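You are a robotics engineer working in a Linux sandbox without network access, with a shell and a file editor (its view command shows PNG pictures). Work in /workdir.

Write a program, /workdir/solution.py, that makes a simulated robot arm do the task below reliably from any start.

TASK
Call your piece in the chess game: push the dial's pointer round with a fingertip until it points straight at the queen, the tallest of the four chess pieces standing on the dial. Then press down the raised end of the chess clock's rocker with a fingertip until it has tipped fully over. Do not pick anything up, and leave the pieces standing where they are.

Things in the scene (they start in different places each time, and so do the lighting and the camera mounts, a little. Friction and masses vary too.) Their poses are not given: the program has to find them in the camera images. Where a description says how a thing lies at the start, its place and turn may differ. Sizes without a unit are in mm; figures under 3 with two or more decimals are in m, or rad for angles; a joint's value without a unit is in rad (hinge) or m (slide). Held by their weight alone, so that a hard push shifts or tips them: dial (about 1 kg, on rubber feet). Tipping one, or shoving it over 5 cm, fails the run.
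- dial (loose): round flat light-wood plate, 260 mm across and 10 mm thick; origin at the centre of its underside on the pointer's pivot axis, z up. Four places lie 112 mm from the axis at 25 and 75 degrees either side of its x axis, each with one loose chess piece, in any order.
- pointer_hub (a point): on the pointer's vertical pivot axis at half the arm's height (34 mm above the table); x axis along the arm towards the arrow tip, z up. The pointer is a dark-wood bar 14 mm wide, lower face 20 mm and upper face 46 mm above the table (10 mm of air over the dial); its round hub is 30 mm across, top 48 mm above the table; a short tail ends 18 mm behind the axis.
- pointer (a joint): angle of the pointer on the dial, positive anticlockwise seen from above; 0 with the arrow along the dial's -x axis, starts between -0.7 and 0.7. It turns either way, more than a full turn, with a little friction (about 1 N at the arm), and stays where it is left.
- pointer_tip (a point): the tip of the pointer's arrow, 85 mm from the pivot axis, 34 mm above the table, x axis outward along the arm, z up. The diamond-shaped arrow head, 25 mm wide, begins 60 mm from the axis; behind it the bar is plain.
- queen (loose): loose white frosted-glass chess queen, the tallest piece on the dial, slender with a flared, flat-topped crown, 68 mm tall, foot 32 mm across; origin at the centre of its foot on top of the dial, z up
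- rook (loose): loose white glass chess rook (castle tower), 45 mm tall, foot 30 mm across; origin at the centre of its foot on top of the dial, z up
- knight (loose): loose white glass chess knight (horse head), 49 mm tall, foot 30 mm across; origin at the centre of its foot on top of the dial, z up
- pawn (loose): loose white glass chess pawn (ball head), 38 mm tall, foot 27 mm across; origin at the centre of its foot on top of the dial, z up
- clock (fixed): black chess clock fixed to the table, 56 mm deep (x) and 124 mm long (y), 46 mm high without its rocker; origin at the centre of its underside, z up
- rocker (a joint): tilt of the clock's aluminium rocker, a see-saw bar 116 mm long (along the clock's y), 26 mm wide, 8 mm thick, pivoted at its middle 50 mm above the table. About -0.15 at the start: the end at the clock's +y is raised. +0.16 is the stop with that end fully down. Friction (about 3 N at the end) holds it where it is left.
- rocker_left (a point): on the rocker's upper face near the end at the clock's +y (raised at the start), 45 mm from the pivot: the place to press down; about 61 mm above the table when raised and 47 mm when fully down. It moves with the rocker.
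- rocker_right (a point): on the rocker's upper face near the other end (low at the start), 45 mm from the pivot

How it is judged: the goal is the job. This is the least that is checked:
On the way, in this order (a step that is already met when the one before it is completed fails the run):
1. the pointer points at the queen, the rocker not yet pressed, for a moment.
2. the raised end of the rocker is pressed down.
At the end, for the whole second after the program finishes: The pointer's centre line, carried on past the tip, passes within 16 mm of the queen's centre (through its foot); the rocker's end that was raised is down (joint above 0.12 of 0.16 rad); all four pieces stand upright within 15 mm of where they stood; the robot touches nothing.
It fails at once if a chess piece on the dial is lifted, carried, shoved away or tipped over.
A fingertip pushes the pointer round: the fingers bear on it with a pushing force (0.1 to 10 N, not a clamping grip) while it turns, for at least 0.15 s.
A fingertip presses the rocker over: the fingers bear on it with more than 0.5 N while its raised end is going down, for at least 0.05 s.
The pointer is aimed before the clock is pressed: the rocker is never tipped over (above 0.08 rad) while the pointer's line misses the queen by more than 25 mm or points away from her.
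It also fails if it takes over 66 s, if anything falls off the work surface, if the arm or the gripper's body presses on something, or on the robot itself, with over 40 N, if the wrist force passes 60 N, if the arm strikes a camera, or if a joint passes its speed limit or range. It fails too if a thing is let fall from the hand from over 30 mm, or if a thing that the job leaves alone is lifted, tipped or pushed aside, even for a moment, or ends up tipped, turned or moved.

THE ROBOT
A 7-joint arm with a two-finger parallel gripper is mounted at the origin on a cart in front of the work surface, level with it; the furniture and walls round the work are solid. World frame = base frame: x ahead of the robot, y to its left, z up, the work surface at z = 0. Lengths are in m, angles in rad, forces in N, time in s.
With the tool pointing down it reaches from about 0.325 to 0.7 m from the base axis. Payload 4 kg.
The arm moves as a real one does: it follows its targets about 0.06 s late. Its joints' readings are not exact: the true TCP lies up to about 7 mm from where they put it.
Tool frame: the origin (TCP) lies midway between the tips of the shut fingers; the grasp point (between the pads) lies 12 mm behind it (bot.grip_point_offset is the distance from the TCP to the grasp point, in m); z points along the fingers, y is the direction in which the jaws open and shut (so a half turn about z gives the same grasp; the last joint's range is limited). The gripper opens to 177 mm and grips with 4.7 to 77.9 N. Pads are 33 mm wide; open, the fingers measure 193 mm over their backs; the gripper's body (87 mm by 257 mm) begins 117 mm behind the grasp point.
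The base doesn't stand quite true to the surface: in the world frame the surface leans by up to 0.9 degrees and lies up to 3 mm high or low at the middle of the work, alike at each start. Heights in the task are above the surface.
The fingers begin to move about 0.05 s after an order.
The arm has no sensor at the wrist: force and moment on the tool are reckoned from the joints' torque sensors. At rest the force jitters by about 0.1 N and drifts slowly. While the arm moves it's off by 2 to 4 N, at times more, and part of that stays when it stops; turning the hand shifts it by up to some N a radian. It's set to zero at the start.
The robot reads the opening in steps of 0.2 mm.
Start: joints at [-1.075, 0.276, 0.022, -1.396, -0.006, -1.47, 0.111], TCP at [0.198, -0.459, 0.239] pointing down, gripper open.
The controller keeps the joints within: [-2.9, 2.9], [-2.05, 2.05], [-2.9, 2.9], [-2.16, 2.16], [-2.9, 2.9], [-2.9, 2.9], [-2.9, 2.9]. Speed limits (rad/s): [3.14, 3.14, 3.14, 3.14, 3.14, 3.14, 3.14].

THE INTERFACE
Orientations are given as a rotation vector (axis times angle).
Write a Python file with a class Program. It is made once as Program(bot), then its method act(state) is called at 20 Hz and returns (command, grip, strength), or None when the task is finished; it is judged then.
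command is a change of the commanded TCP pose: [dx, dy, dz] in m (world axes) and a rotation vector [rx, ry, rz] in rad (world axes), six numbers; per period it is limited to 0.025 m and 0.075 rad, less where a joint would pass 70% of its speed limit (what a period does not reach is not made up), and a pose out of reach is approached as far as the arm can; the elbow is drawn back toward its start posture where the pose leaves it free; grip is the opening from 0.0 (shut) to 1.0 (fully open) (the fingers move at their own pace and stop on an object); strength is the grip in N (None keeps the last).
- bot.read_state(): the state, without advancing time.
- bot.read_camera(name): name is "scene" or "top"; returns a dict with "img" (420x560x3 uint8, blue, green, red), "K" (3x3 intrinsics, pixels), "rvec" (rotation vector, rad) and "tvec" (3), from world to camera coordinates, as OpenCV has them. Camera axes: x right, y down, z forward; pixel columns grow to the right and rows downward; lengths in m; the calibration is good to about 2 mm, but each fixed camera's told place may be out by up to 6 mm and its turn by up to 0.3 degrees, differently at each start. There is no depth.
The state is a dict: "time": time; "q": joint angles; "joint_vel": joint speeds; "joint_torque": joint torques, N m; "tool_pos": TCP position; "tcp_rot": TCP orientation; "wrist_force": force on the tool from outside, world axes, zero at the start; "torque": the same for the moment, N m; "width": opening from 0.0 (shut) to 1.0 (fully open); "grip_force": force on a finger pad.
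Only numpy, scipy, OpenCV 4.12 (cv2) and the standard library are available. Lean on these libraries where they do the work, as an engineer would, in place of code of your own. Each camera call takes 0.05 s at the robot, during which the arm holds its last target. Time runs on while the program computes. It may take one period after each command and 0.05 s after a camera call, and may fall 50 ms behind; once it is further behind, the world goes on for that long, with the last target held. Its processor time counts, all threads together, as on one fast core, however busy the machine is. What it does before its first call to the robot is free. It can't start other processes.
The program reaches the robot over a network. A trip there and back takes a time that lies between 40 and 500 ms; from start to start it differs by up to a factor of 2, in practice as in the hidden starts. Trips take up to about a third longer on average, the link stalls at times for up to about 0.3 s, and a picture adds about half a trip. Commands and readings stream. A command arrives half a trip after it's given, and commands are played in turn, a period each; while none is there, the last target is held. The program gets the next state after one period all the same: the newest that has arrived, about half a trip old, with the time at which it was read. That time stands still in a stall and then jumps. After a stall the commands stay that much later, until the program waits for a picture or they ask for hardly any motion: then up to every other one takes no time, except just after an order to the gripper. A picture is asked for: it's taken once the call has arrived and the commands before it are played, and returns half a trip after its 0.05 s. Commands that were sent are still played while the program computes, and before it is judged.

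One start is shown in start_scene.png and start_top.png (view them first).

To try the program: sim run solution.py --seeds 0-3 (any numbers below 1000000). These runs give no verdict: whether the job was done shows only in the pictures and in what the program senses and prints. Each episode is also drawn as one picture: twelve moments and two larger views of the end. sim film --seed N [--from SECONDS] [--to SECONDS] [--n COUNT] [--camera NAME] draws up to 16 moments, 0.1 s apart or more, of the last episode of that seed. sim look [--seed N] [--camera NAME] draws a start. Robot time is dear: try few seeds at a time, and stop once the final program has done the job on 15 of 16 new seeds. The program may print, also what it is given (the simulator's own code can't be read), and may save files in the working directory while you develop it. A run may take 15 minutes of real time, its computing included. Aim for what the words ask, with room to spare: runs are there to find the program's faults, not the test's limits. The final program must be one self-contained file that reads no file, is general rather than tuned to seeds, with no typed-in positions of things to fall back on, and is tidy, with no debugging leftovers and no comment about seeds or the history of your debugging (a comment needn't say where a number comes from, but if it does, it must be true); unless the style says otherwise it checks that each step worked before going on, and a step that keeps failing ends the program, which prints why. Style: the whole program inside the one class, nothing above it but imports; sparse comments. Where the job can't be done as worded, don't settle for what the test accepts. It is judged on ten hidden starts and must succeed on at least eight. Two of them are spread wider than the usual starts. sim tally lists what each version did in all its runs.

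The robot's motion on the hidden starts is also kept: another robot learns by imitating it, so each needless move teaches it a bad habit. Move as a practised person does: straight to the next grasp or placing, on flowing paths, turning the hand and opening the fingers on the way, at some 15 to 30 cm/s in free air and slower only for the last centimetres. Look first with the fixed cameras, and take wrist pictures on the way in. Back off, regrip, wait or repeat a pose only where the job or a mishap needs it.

View /workdir/start_scene.png

View /workdir/start_top.png

```bash
cd /workdir; ls -la; sim --help; sim run --help; sim look --help; sim film --help; nproc; python3 -c "import cv2,scipy,sys;print(cv2.__version__,scipy.__version__,sys.version)"; pip list 2>/dev/null
```

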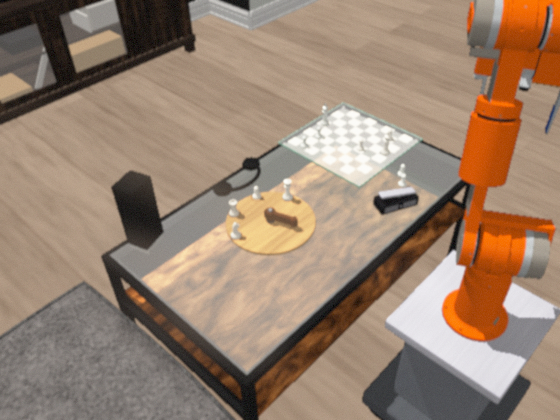

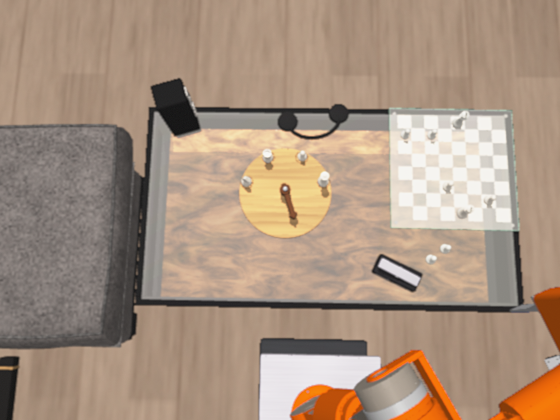

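```text
total 640
drwxr-xr-x  3 agent agent   4096 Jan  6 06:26 .
drwxr-xr-x 23 root  root    4096 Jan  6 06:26 ..
drwxr-xr-x  2 agent agent   4096 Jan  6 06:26 pics
-rw-r--r--  1 agent agent 388608 Jan  1  1970 start_scene.png
-rw-r--r--  1 agent agent 251091 Jan  1  1970 start_top.png
usage: sim [-h] {run,look,film,tally} ...

positional arguments:
  {run,look,film,tally}

options:
  -h, --help            show this help message and exit
usage: sim run [-h] [--seeds SEEDS] [--film] program

positional arguments:
  program

options:
  -h, --help     show this help message and exit
  --seeds SEEDS
  --film
usage: sim look [-h] [--seed SEED] [--camera CAMERA]

options:
  -h, --help       show this help message and exit
  --seed SEED
  --camera CAMERA
usage: sim film [-h] [--seed SEED] [--from START] [--to STOP] [--n N]
                [--camera CAMERA]

options:
  -h, --help       show this help message and exit
  --seed SEED
  --from START
  --to STOP
  --n N
  --camera CAMERA
4
4.12.0 1.16.1 3.13.15 (main, Aug  5 2026, 12:25:43) [GCC 15.3.0]
```

```bash
cd /workdir; mkdir -p data; cat > grab.py <<'E'
import numpy as np, pickle, os, time
class Program:
    def __init__(s,bot):
        s.bot=bot
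        d={}
        print([a for a in dir(bot) if not a.startswith('_')], bot.grip_point_offset)
        print(bot.read_state())
        for n in ('top','scene','top','scene'):
            d.setdefault(n,[]).append(bot.read_camera(n)); print(bot.read_state()['time'])
        for n in d: print(n,{k:v for k,v in d[n][0].items() if k!='img'})
        k=len(os.listdir('/workdir/data'))
        pickle.dump(d,open('/workdir/data/g%d_%d.pkl'%(k,os.getpid()),'wb'))
    def act(s,st): return None
E
time sim run grab.py --seeds 0; ls data pics; sim look --seed 1; ls pics; sim tally
```

```text
seed 0: ran (2.44 s)
  peaks (forces smoothed over 0.04 s; joint_speed as a share of its limit): {'wrist_N': 0.7, 'joint_speed': 0.0}
  printed:
    ['MotionError', 'grip_point_offset', 'read_camera', 'read_state'] 0.0115
    {'time': 0.0, 'q': array([-1.07685843,  0.27972977,  0.02600844, -1.39996638, -0.00410995,
           -1.46777712,  0.11306819]), 'joint_vel': array([-0.00218966,  0.00384429, -0.00169433, -0.00336583,  0.00266679,
            0.00475625,  0.00020652]), 'joint_torque': array([ 4.91886269e-01, -2.15820279e+01, -7.47726043e-01,  1.15914035e+01,
           -9.54291972e-01, -8.40110308e-02,  1.63900326e-02]), 'tool_pos': array([ 0.19885581, -0.4579749 ,  0.23489197]), 'tcp_rot': array([-2.61947149,  1.72458133,  0.00590227]), 'wrist_force': array([0., 0., 0.]), 'torque': array([-0.00192778, -0.00124696, -0.00289968]), 'grip_force': 0.0, 'width': 0.9998647125140925}
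    0.2083
    0.525
    0.8083
    1.075
    top {'K': array([[494.09262036,   0.        , 275.95631691],
           [  0.        , 494.09262036, 212.28224743],
           [  0.        ,   0.        ,   1.        ]]), 'rvec': array([ 2.12970431, -2.12198926,  0.21445372]), 'tvec': array([0.12414722, 0.54022549, 1.27681078])}
    scene {'K': array([[539.62536412,   0.        , 283.4678879 ],
           [  0.        , 539.62536412, 213.93455917],
           [  0.        ,   0.        ,   1.        ]]), 'rvec': array([ 0.92977778, -2.47213887,  1.07086222]), 'tvec': array([0.44052833, 0.21755247, 1.32548307])}
1 run
data:
g0_866.pkl

pics:
picture: /workdir/pics/look_1.png
look_1.png
version 1, grab.py: 1 runs, on seeds 0; peak wrist force 1 N, highest fall 0 mm, largest shift of a thing to be left alone 0 mm
The program as it stands hasn't run.

real	0m5.711s
user	0m0.025s
sys	0m0.004s
```

```bash
cd /workdir; cat > grab.py <<'E'
import numpy as np, pickle, os, time
class Program:
    def __init__(s,bot):
        d={}
        for n in ('top','scene'):
            d.setdefault(n,[]).append(bot.read_camera(n))
        k=len(os.listdir('/workdir/data'))
        f='/workdir/data/t%.3f.pkl'%(d['top'][0]['K'][0,0])
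        pickle.dump(d,open(f,'wb')); print(f, bot.read_state()['time'])
    def act(s,st): return None
E
sim run grab.py --seeds 1-11 | grep -v -e peaks -e printed; ls data pics
```

View /workdir/pics/look_1.png

```text
seed 1: ran (1.87 s)
    /workdir/data/t494.093.pkl 0.4917
seed 2: ran (1.83 s)
    /workdir/data/t494.093.pkl 0.4667
seed 3: ran (1.84 s)
    /workdir/data/t494.093.pkl 0.4667
seed 4: ran (2.1 s)
    /workdir/data/t494.093.pkl 0.6833
seed 5: ran (1.77 s)
    /workdir/data/t494.093.pkl 0.4083
seed 6: ran (1.97 s)
    /workdir/data/t494.093.pkl 0.5833
seed 7: ran (1.87 s)
    /workdir/data/t494.093.pkl 0.475
seed 8: ran (2.09 s)
    /workdir/data/t494.093.pkl 0.6917
seed 9: ran (1.97 s)
    /workdir/data/t494.093.pkl 0.5833
seed 10: ran (2.04 s)
    /workdir/data/t494.093.pkl 0.6333
seed 11: ran (1.89 s)
    /workdir/data/t494.093.pkl 0.5083
11 run
data:
g0_866.pkl
t494.093.pkl

pics:
look_1.png
```

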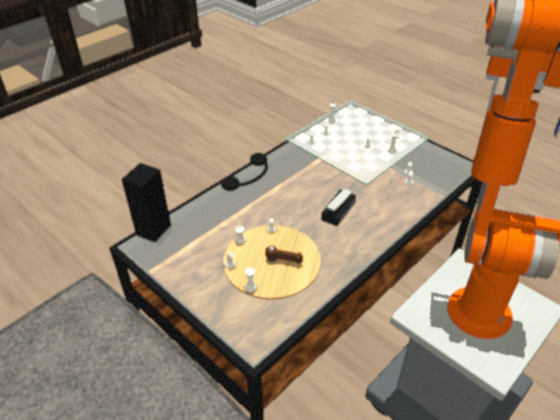

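```bash
cd /workdir; rm data/t*; mv data/g0* data/s00.pkl; sed -i "s|f='/workdir/data/t.*|f='/workdir/data/s%02d.pkl'%k|" grab.py; sim run grab.py --seeds 1-13 | grep -v -e peaks -e printed; ls data
cat > view.py <<'E'
import pickle,cv2,numpy as np,glob
fs=sorted(glob.glob('data/s*.pkl'))
for cam,sl in (('top',np.s_[70:330,120:540]),('scene',np.s_[90:350,80:500])):
    ims=[pickle.load(open(f,'rb'))[cam][0]['img'][sl] for f in fs]
    while len(ims)%4: ims.append(ims[0]*0)
    cv2.imwrite(f'pics/all_{cam}.png',np.vstack([np.hstack(ims[i:i+4]) for i in range(0,len(ims),4)]))
for f in fs:
    d=pickle.load(open(f,'rb'))
    print(f,[(-cv2.Rodrigues(d[c][0]['rvec'])[0].T@d[c][0]['tvec']).round(3) for c in d])
E
python3 view.py
```

```text
seed 1: ran (1.87 s)
    /workdir/data/s04.pkl 0.4917
seed 2: ran (1.83 s)
    /workdir/data/s02.pkl 0.4667
seed 3: ran (1.84 s)
    /workdir/data/s03.pkl 0.4667
seed 4: ran (2.1 s)
    /workdir/data/s01.pkl 0.6833
seed 5: ran (1.77 s)
    /workdir/data/s05.pkl 0.4083
seed 6: ran (1.97 s)
    /workdir/data/s06.pkl 0.5833
seed 7: ran (1.87 s)
    /workdir/data/s08.pkl 0.475
seed 8: ran (2.09 s)
    /workdir/data/s07.pkl 0.6917
seed 9: ran (1.97 s)
    /workdir/data/s09.pkl 0.5833
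seed 10: ran (2.04 s)
    /workdir/data/s10.pkl 0.6333
seed 11: ran (1.89 s)
    /workdir/data/s11.pkl 0.5083
seed 12: ran (1.83 s)
    /workdir/data/s12.pkl 0.4583
seed 13: ran (1.87 s)
    /workdir/data/s13.pkl 0.5
13 run
s00.pkl
s01.pkl
s02.pkl
s03.pkl
s04.pkl
s05.pkl
s06.pkl
s07.pkl
s08.pkl
s09.pkl
s10.pkl
s11.pkl
s12.pkl
s13.pkl
data/s00.pkl [array([0.288, 0.139, 1.355]), array([-0.221,  0.901,  1.067])]
data/s01.pkl [array([0.29 , 0.127, 1.347]), array([-0.21 ,  0.923,  1.091])]
data/s02.pkl [array([0.274, 0.121, 1.379]), array([-0.226,  0.901,  1.075])]
data/s03.pkl [array([0.289, 0.121, 1.374]), array([-0.216,  0.912,  1.079])]
data/s04.pkl [array([0.288, 0.129, 1.35 ]), array([-0.205,  0.919,  1.069])]
data/s05.pkl [array([0.264, 0.127, 1.377]), array([-0.214,  0.929,  1.068])]
data/s06.pkl [array([0.272, 0.108, 1.378]), array([-0.203,  0.929,  1.092])]
data/s07.pkl [array([0.263, 0.134, 1.369]), array([-0.236,  0.921,  1.087])]
data/s08.pkl [array([0.289, 0.137, 1.347]), array([-0.235,  0.908,  1.064])]
data/s09.pkl [array([0.262, 0.122, 1.374]), array([-0.225,  0.933,  1.067])]
data/s10.pkl [array([0.277, 0.123, 1.381]), array([-0.235,  0.922,  1.065])]
data/s11.pkl [array([0.265, 0.125, 1.348]), array([-0.234,  0.925,  1.087])]
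data/s12.pkl [array([0.269, 0.119, 1.38 ]), array([-0.205,  0.916,  1.082])]
data/s13.pkl [array([0.288, 0.113, 1.357]), array([-0.217,  0.919,  1.068])]
```

```bash
cd /workdir/data; mv s04.pkl a; mv s01.pkl s04.pkl; mv a s01.pkl; mv s08.pkl a; mv s07.pkl s08.pkl; mv a s07.pkl; cd ..; python3 view.py >/dev/null
```

View /workdir/pics/all_top.png

View /workdir/pics/all_scene.png

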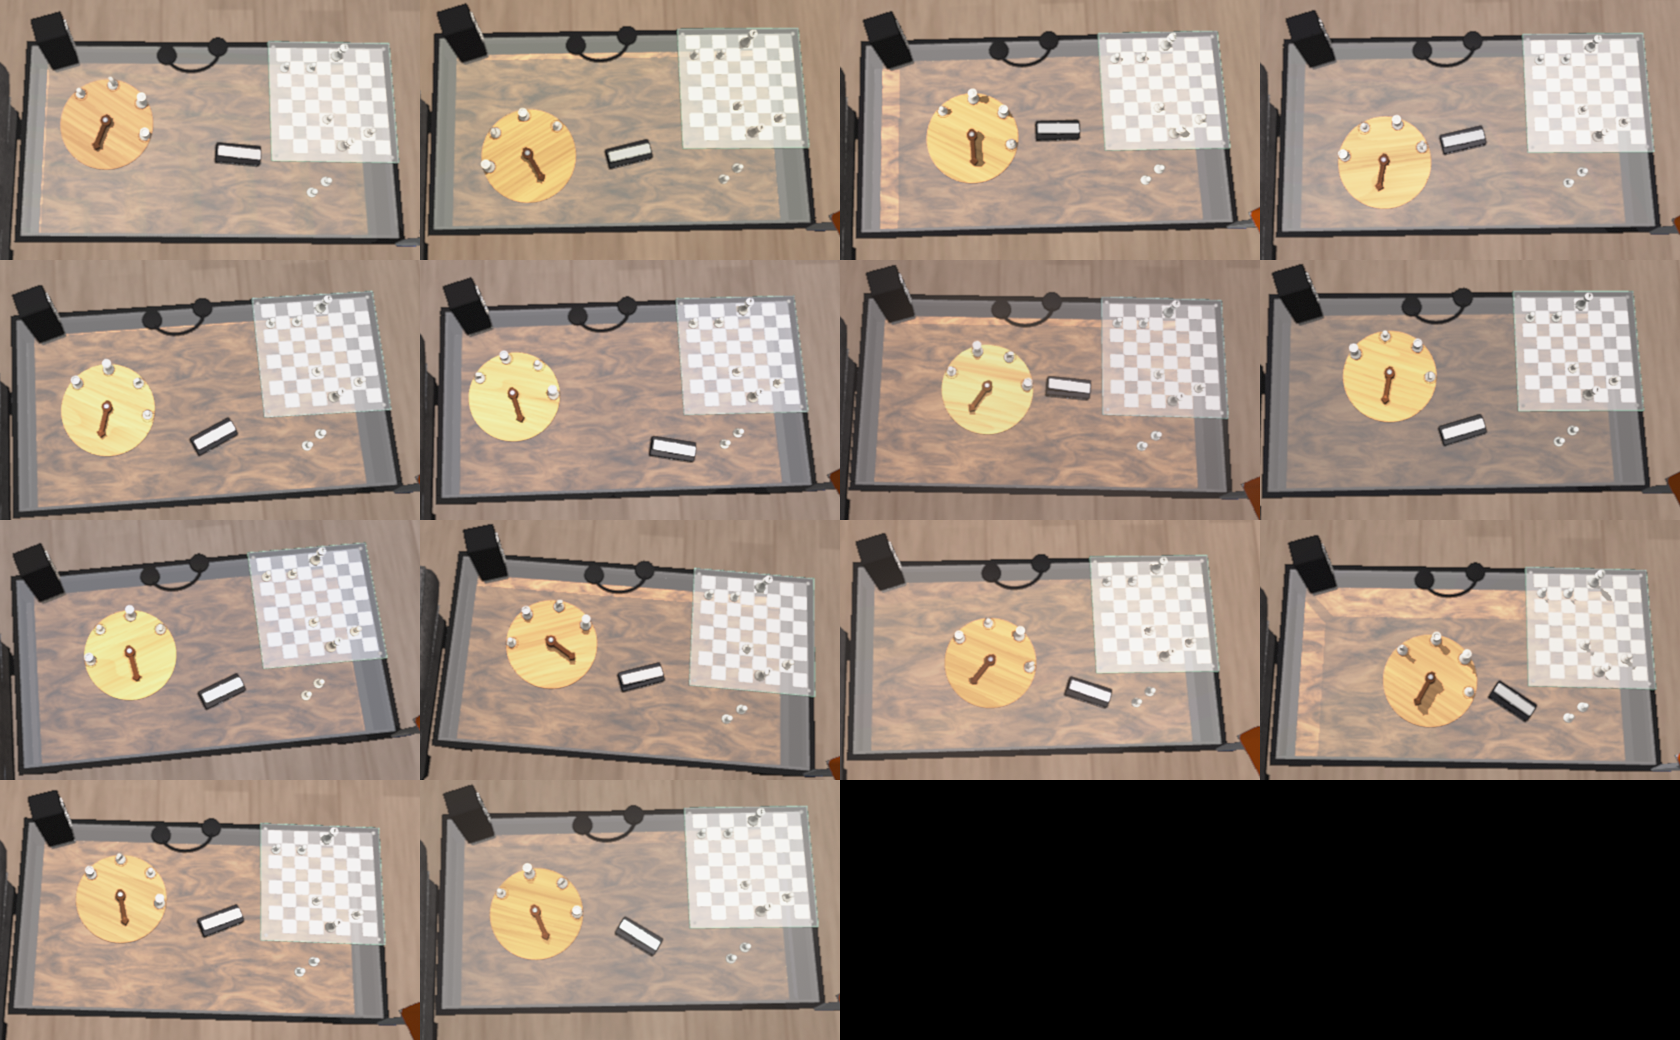

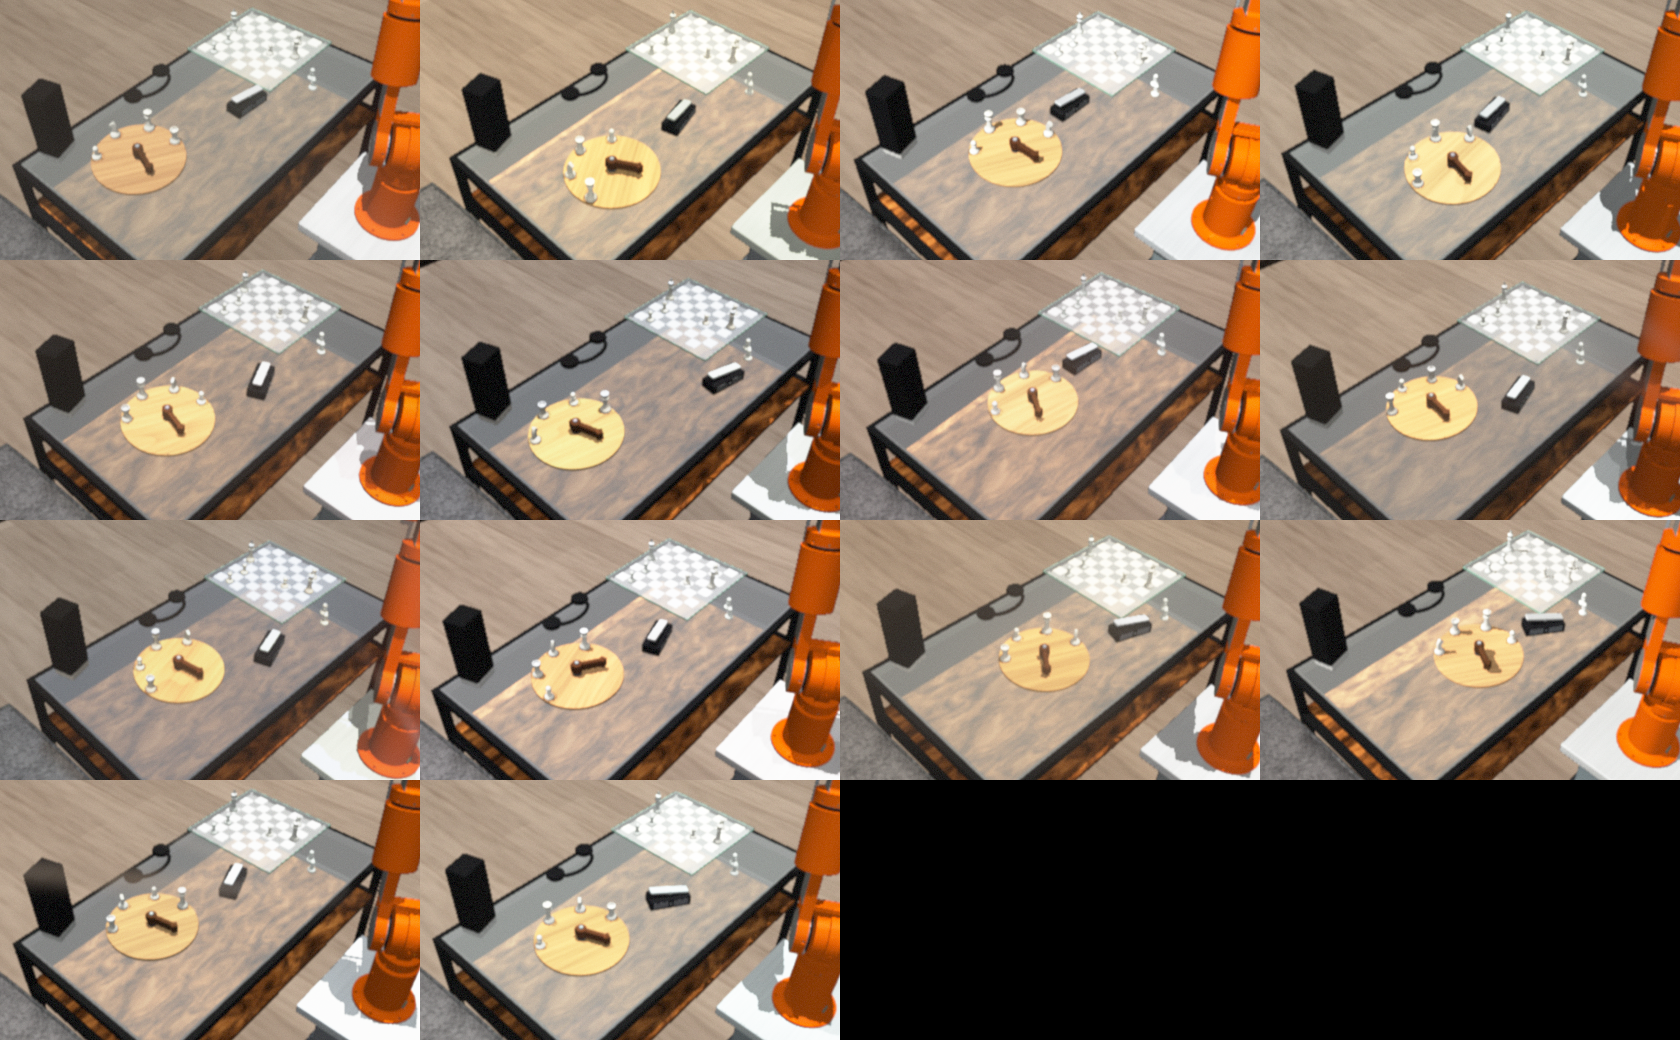

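```bash
cd /workdir; cat > view2.py <<'E'
import pickle,cv2,numpy as np,glob
fs=sorted(glob.glob('data/s*.pkl'))
top=[(106,124),(108,156),(132,138),(124,162),(108,150),(94,136),(147,129),(129,116),(130,135),(131,124),(150,143),(169,160),(121,118),(116,134)]
sc=[(138,158),(192,170),(174,152),(192,168),(168,160),(156,173),(193,142),(171,147),(178,150),(157,155),(204,139),(218,137),(152,147),(162,160)]
ck=[(246,100),(259,116),(229,103),(232,114),(261,120),(303,118),(242,97),(258,133),(269,126),(237,116),(290,107),(283,104),(233,100),(248,117)]
ct=[(238,154),(209,154),(217,130),(203,140),(214,177),(253,188),(228,128),(202,170),(222,171),(221,157),(248,172),(252,180),(221,141),(219,156)]
def sheet(cam,cs,off,w,h,z,name,n):
    ims=[]
    for f,(x,y) in zip(fs,cs):
        im=pickle.load(open(f,'rb'))[cam][0]['img']; x+=off[0];y+=off[1]
        ims.append(cv2.resize(im[y-h:y+h,x-w:x+w],None,fx=z,fy=z,interpolation=cv2.INTER_CUBIC))
    ims=ims[:n]
    while len(ims)%3: ims.append(ims[0]*0)
    cv2.imwrite(f'pics/{name}.png',np.vstack([np.hstack(ims[i:i+3]) for i in range(0,len(ims),3)]))
sheet('scene',[(x,y-8) for x,y in sc],(80,90),56,46,5,'z1',12)
sheet('top',top,(120,70),56,56,5,'z2',9)
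sheet('scene',ck,(80,90),32,24,7,'z3',12)
sheet('top',ct,(120,70),32,24,7,'z4',12)
E
python3 view2.py
```

View /workdir/pics/z1.png

View /workdir/pics/z2.png

View /workdir/pics/z3.png

View /workdir/pics/z4.png

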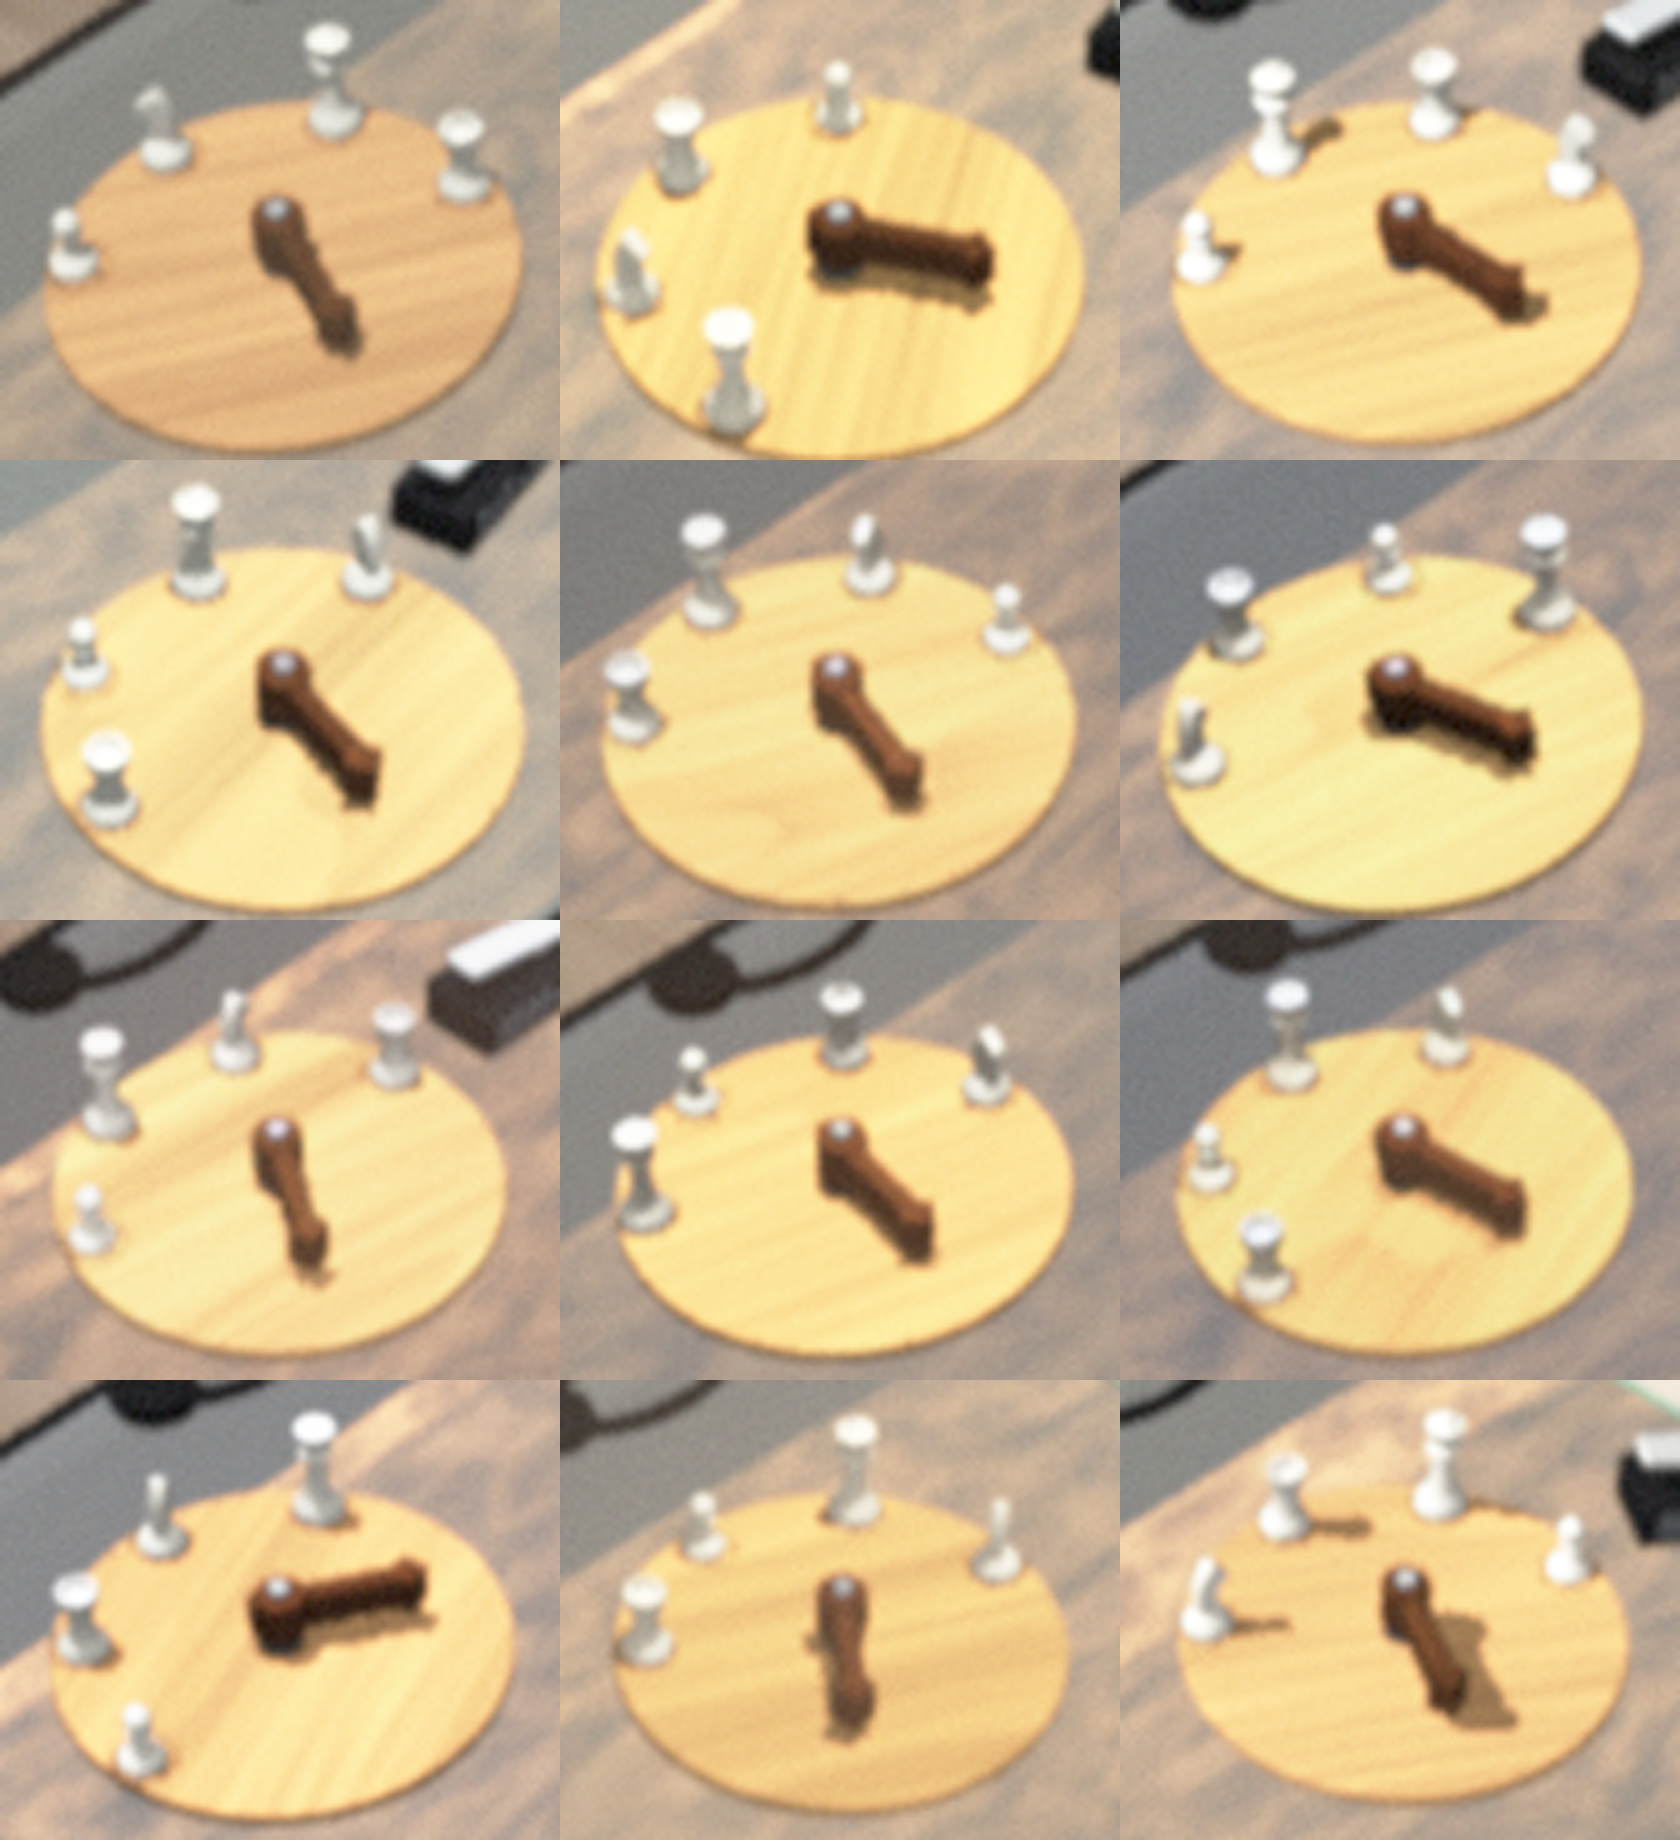

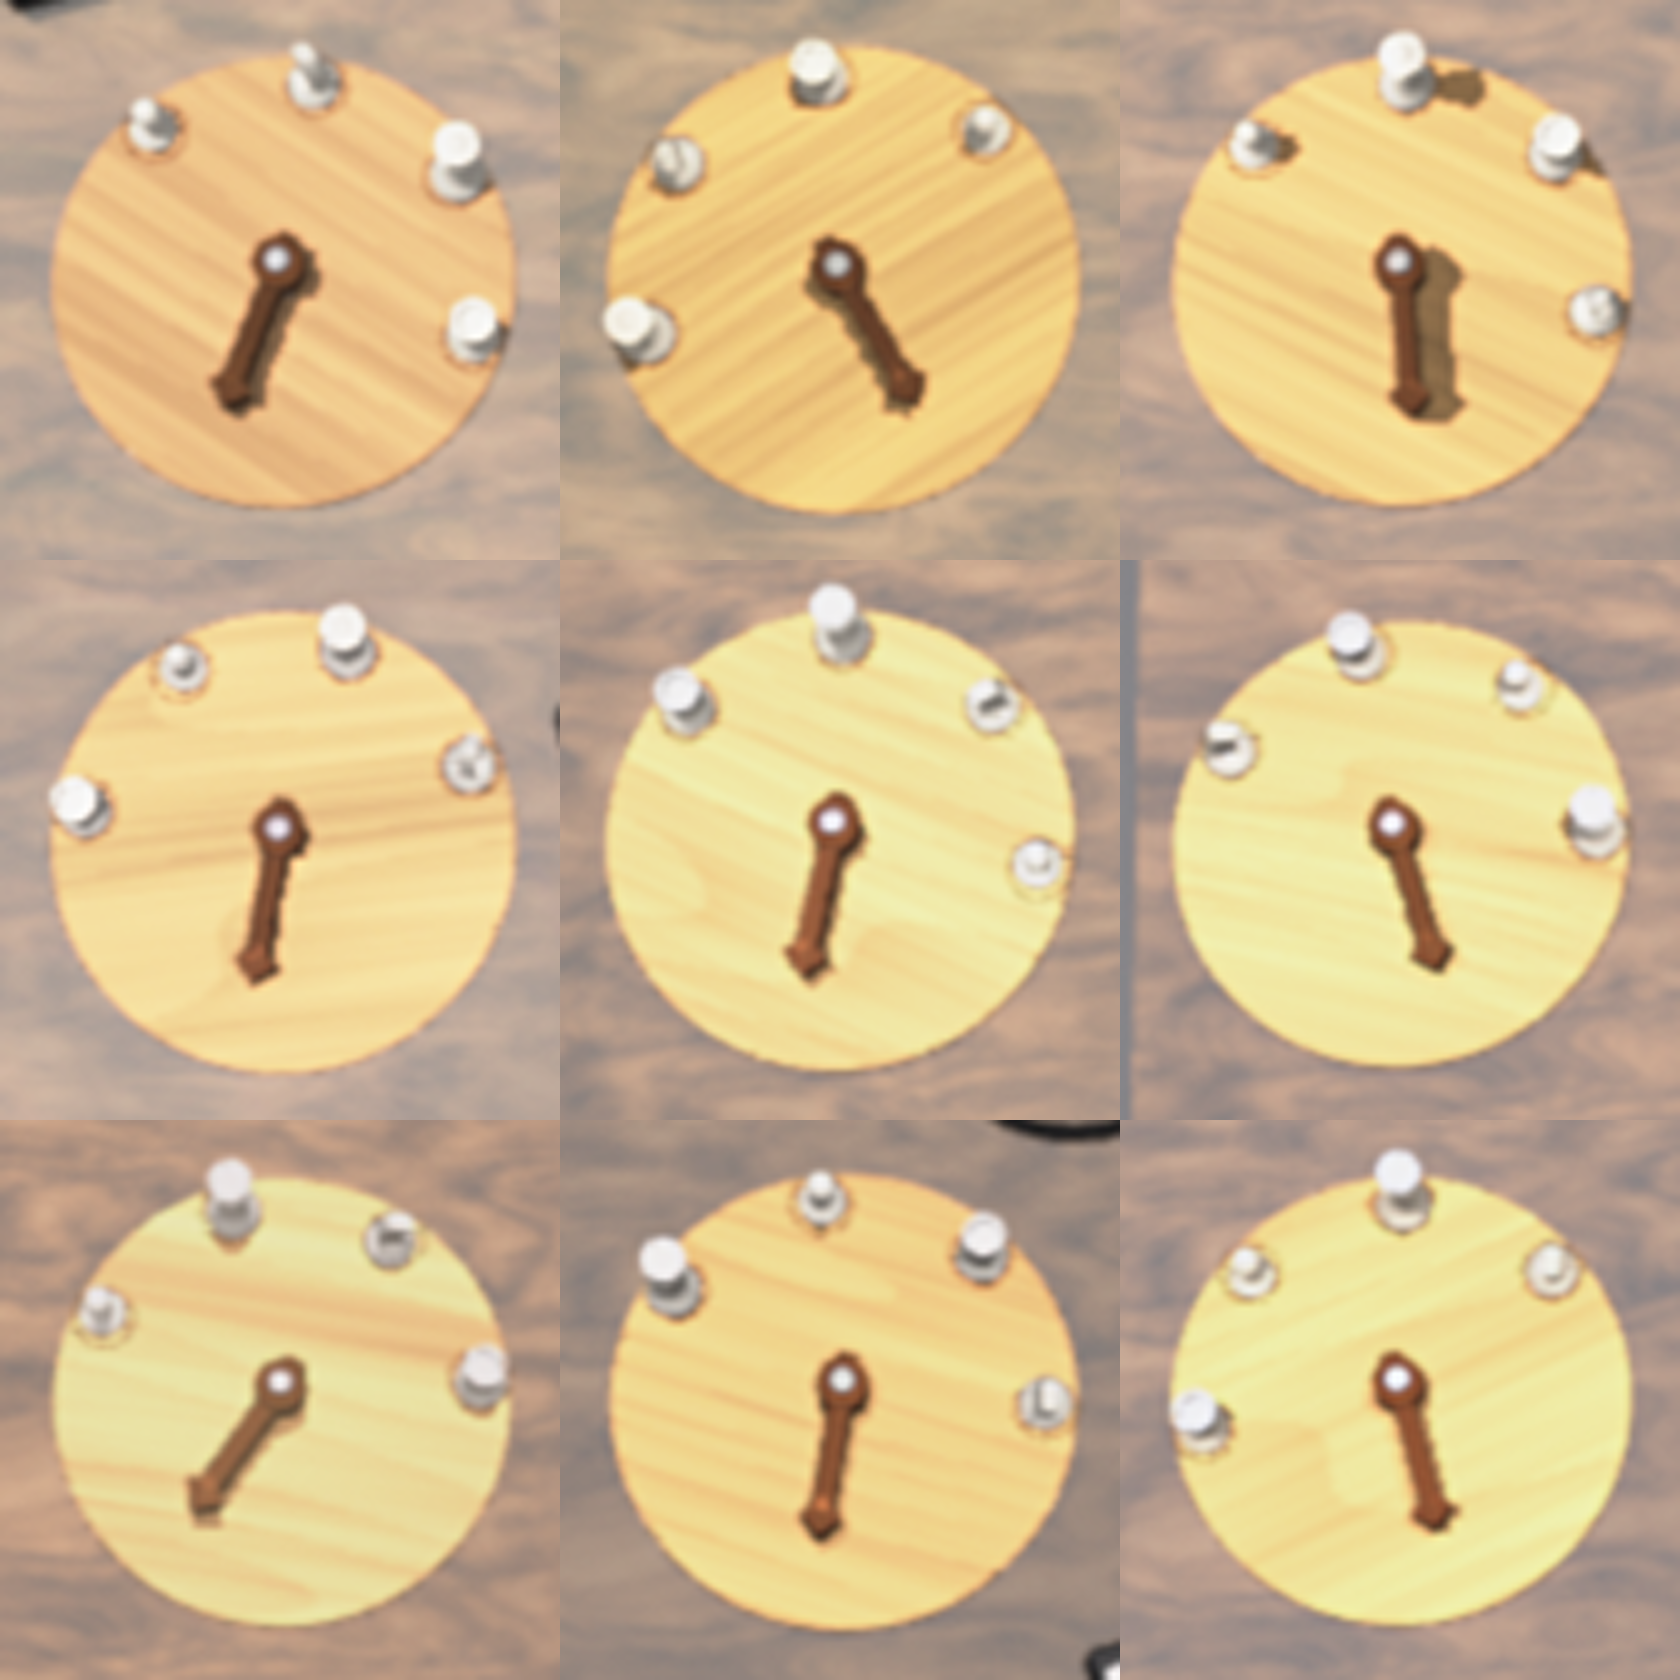

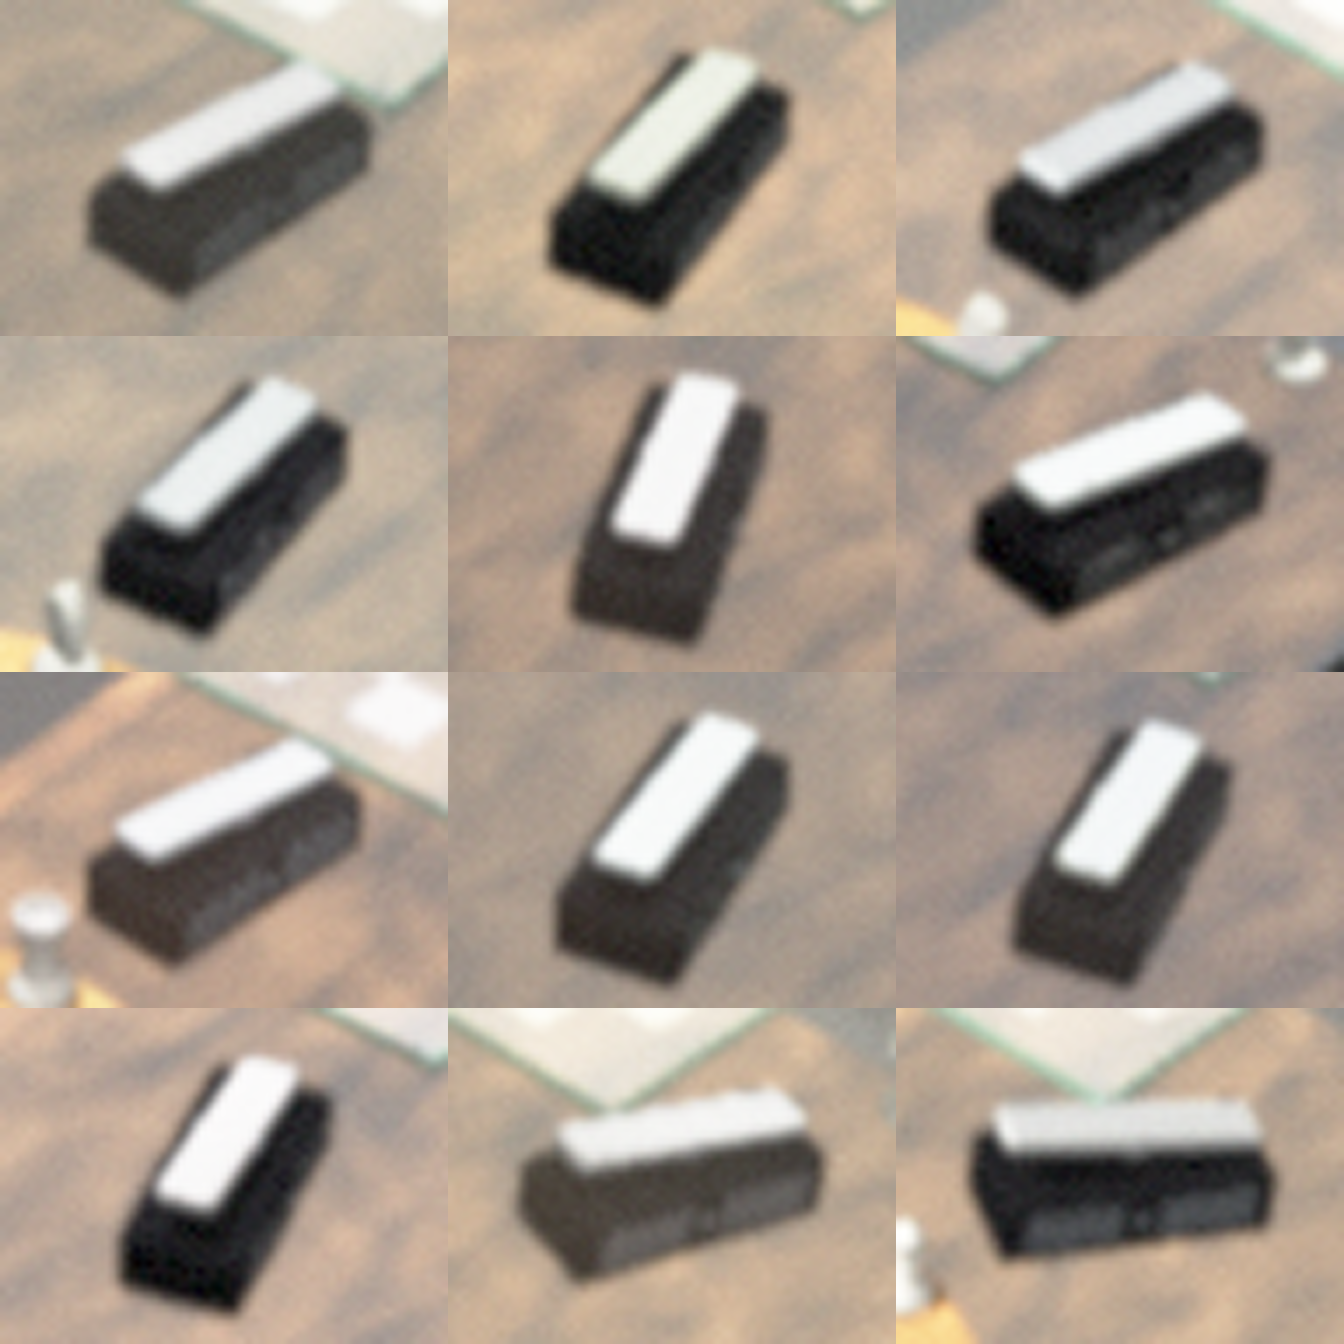

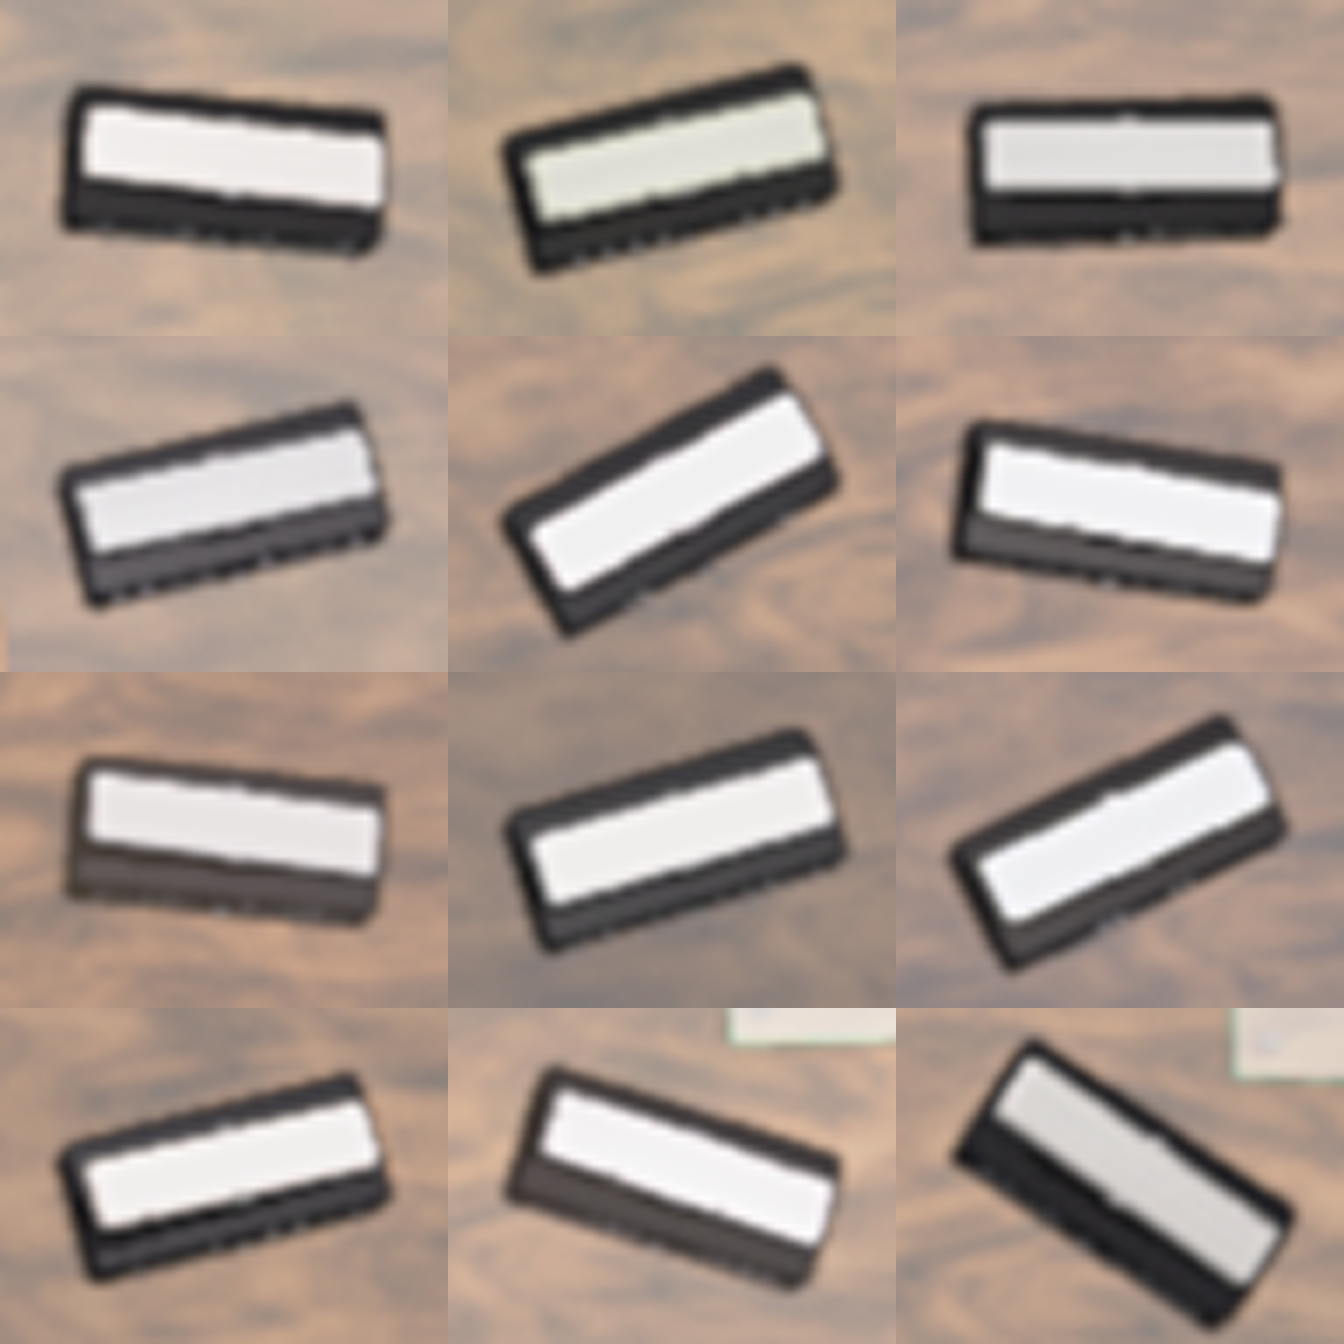

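```bash
cd /workdir; cat > probe.py <<'E'
import numpy as np, pickle
from scipy.spatial.transform import Rotation as R
class Program:
    def __init__(s,bot):
        s.bot=bot; st=bot.read_state(); s.p=st['tool_pos'].copy(); s.r=R.from_rotvec(st['tcp_rot']); s.g=s.run(); s.log=[]
    def move(s,p,yaw,T):
        r=R.from_euler('z',yaw)*R.from_euler('x',np.pi); n=int(T*20)
        dp=np.array(p)-s.p; dr=(r*s.r.inv()).as_rotvec(); u=np.linspace(0,1,n+1); u=3*u*u-2*u**3
        for d in np.diff(u): yield np.r_[dp*d,dr*d],0.0,20
        s.p=np.array(p); s.r=r
    def run(s):
        out=[]
        print(s.r.as_euler('zyx'), s.r.as_matrix())
        for p,yaw,T in (((0.42,0.0,0.12),-0.8,2.8),((0.42,0.2,0.03),0.75,2),((0.42,0.2,0.03),-0.8,2)):
            yield from s.move(p,yaw,T)
            for i in range(8): yield np.zeros(6),0.0,20
            out.append(dict(top=s.bot.read_camera('top'),scene=s.bot.read_camera('scene'),st=s.bot.read_state()))
            print(s.st['q'].round(2),s.st['tool_pos'].round(4),s.st['wrist_force'].round(1),s.st['width'])
        pickle.dump((out,s.log),open('/workdir/probe.pkl','wb'))
    def act(s,st):
        s.st=st; s.log.append(st); return next(s.g,None)
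E
cat > t.py <<'E'
import pickle,cv2,numpy as np
d=pickle.load(open('data/s00.pkl','rb'))['top'][0]
R=cv2.Rodrigues(d['rvec'])[0];C=-R.T@d['tvec']
for uv in ((226,194),(226,240),(358,224),(140,305),(515,305),(150,115)):
    r=R.T@np.linalg.inv(d['K'])@np.r_[uv,1]; print((C+r*(0.01-C[2])/r[2]).round(3))
E
python3 t.py
```

```text
[0.599 0.265 0.01 ]
[0.47  0.262 0.01 ]
[ 0.516 -0.101  0.01 ]
[0.294 0.488 0.01 ]
[ 0.297 -0.518  0.01 ]
[0.831 0.488 0.01 ]
```

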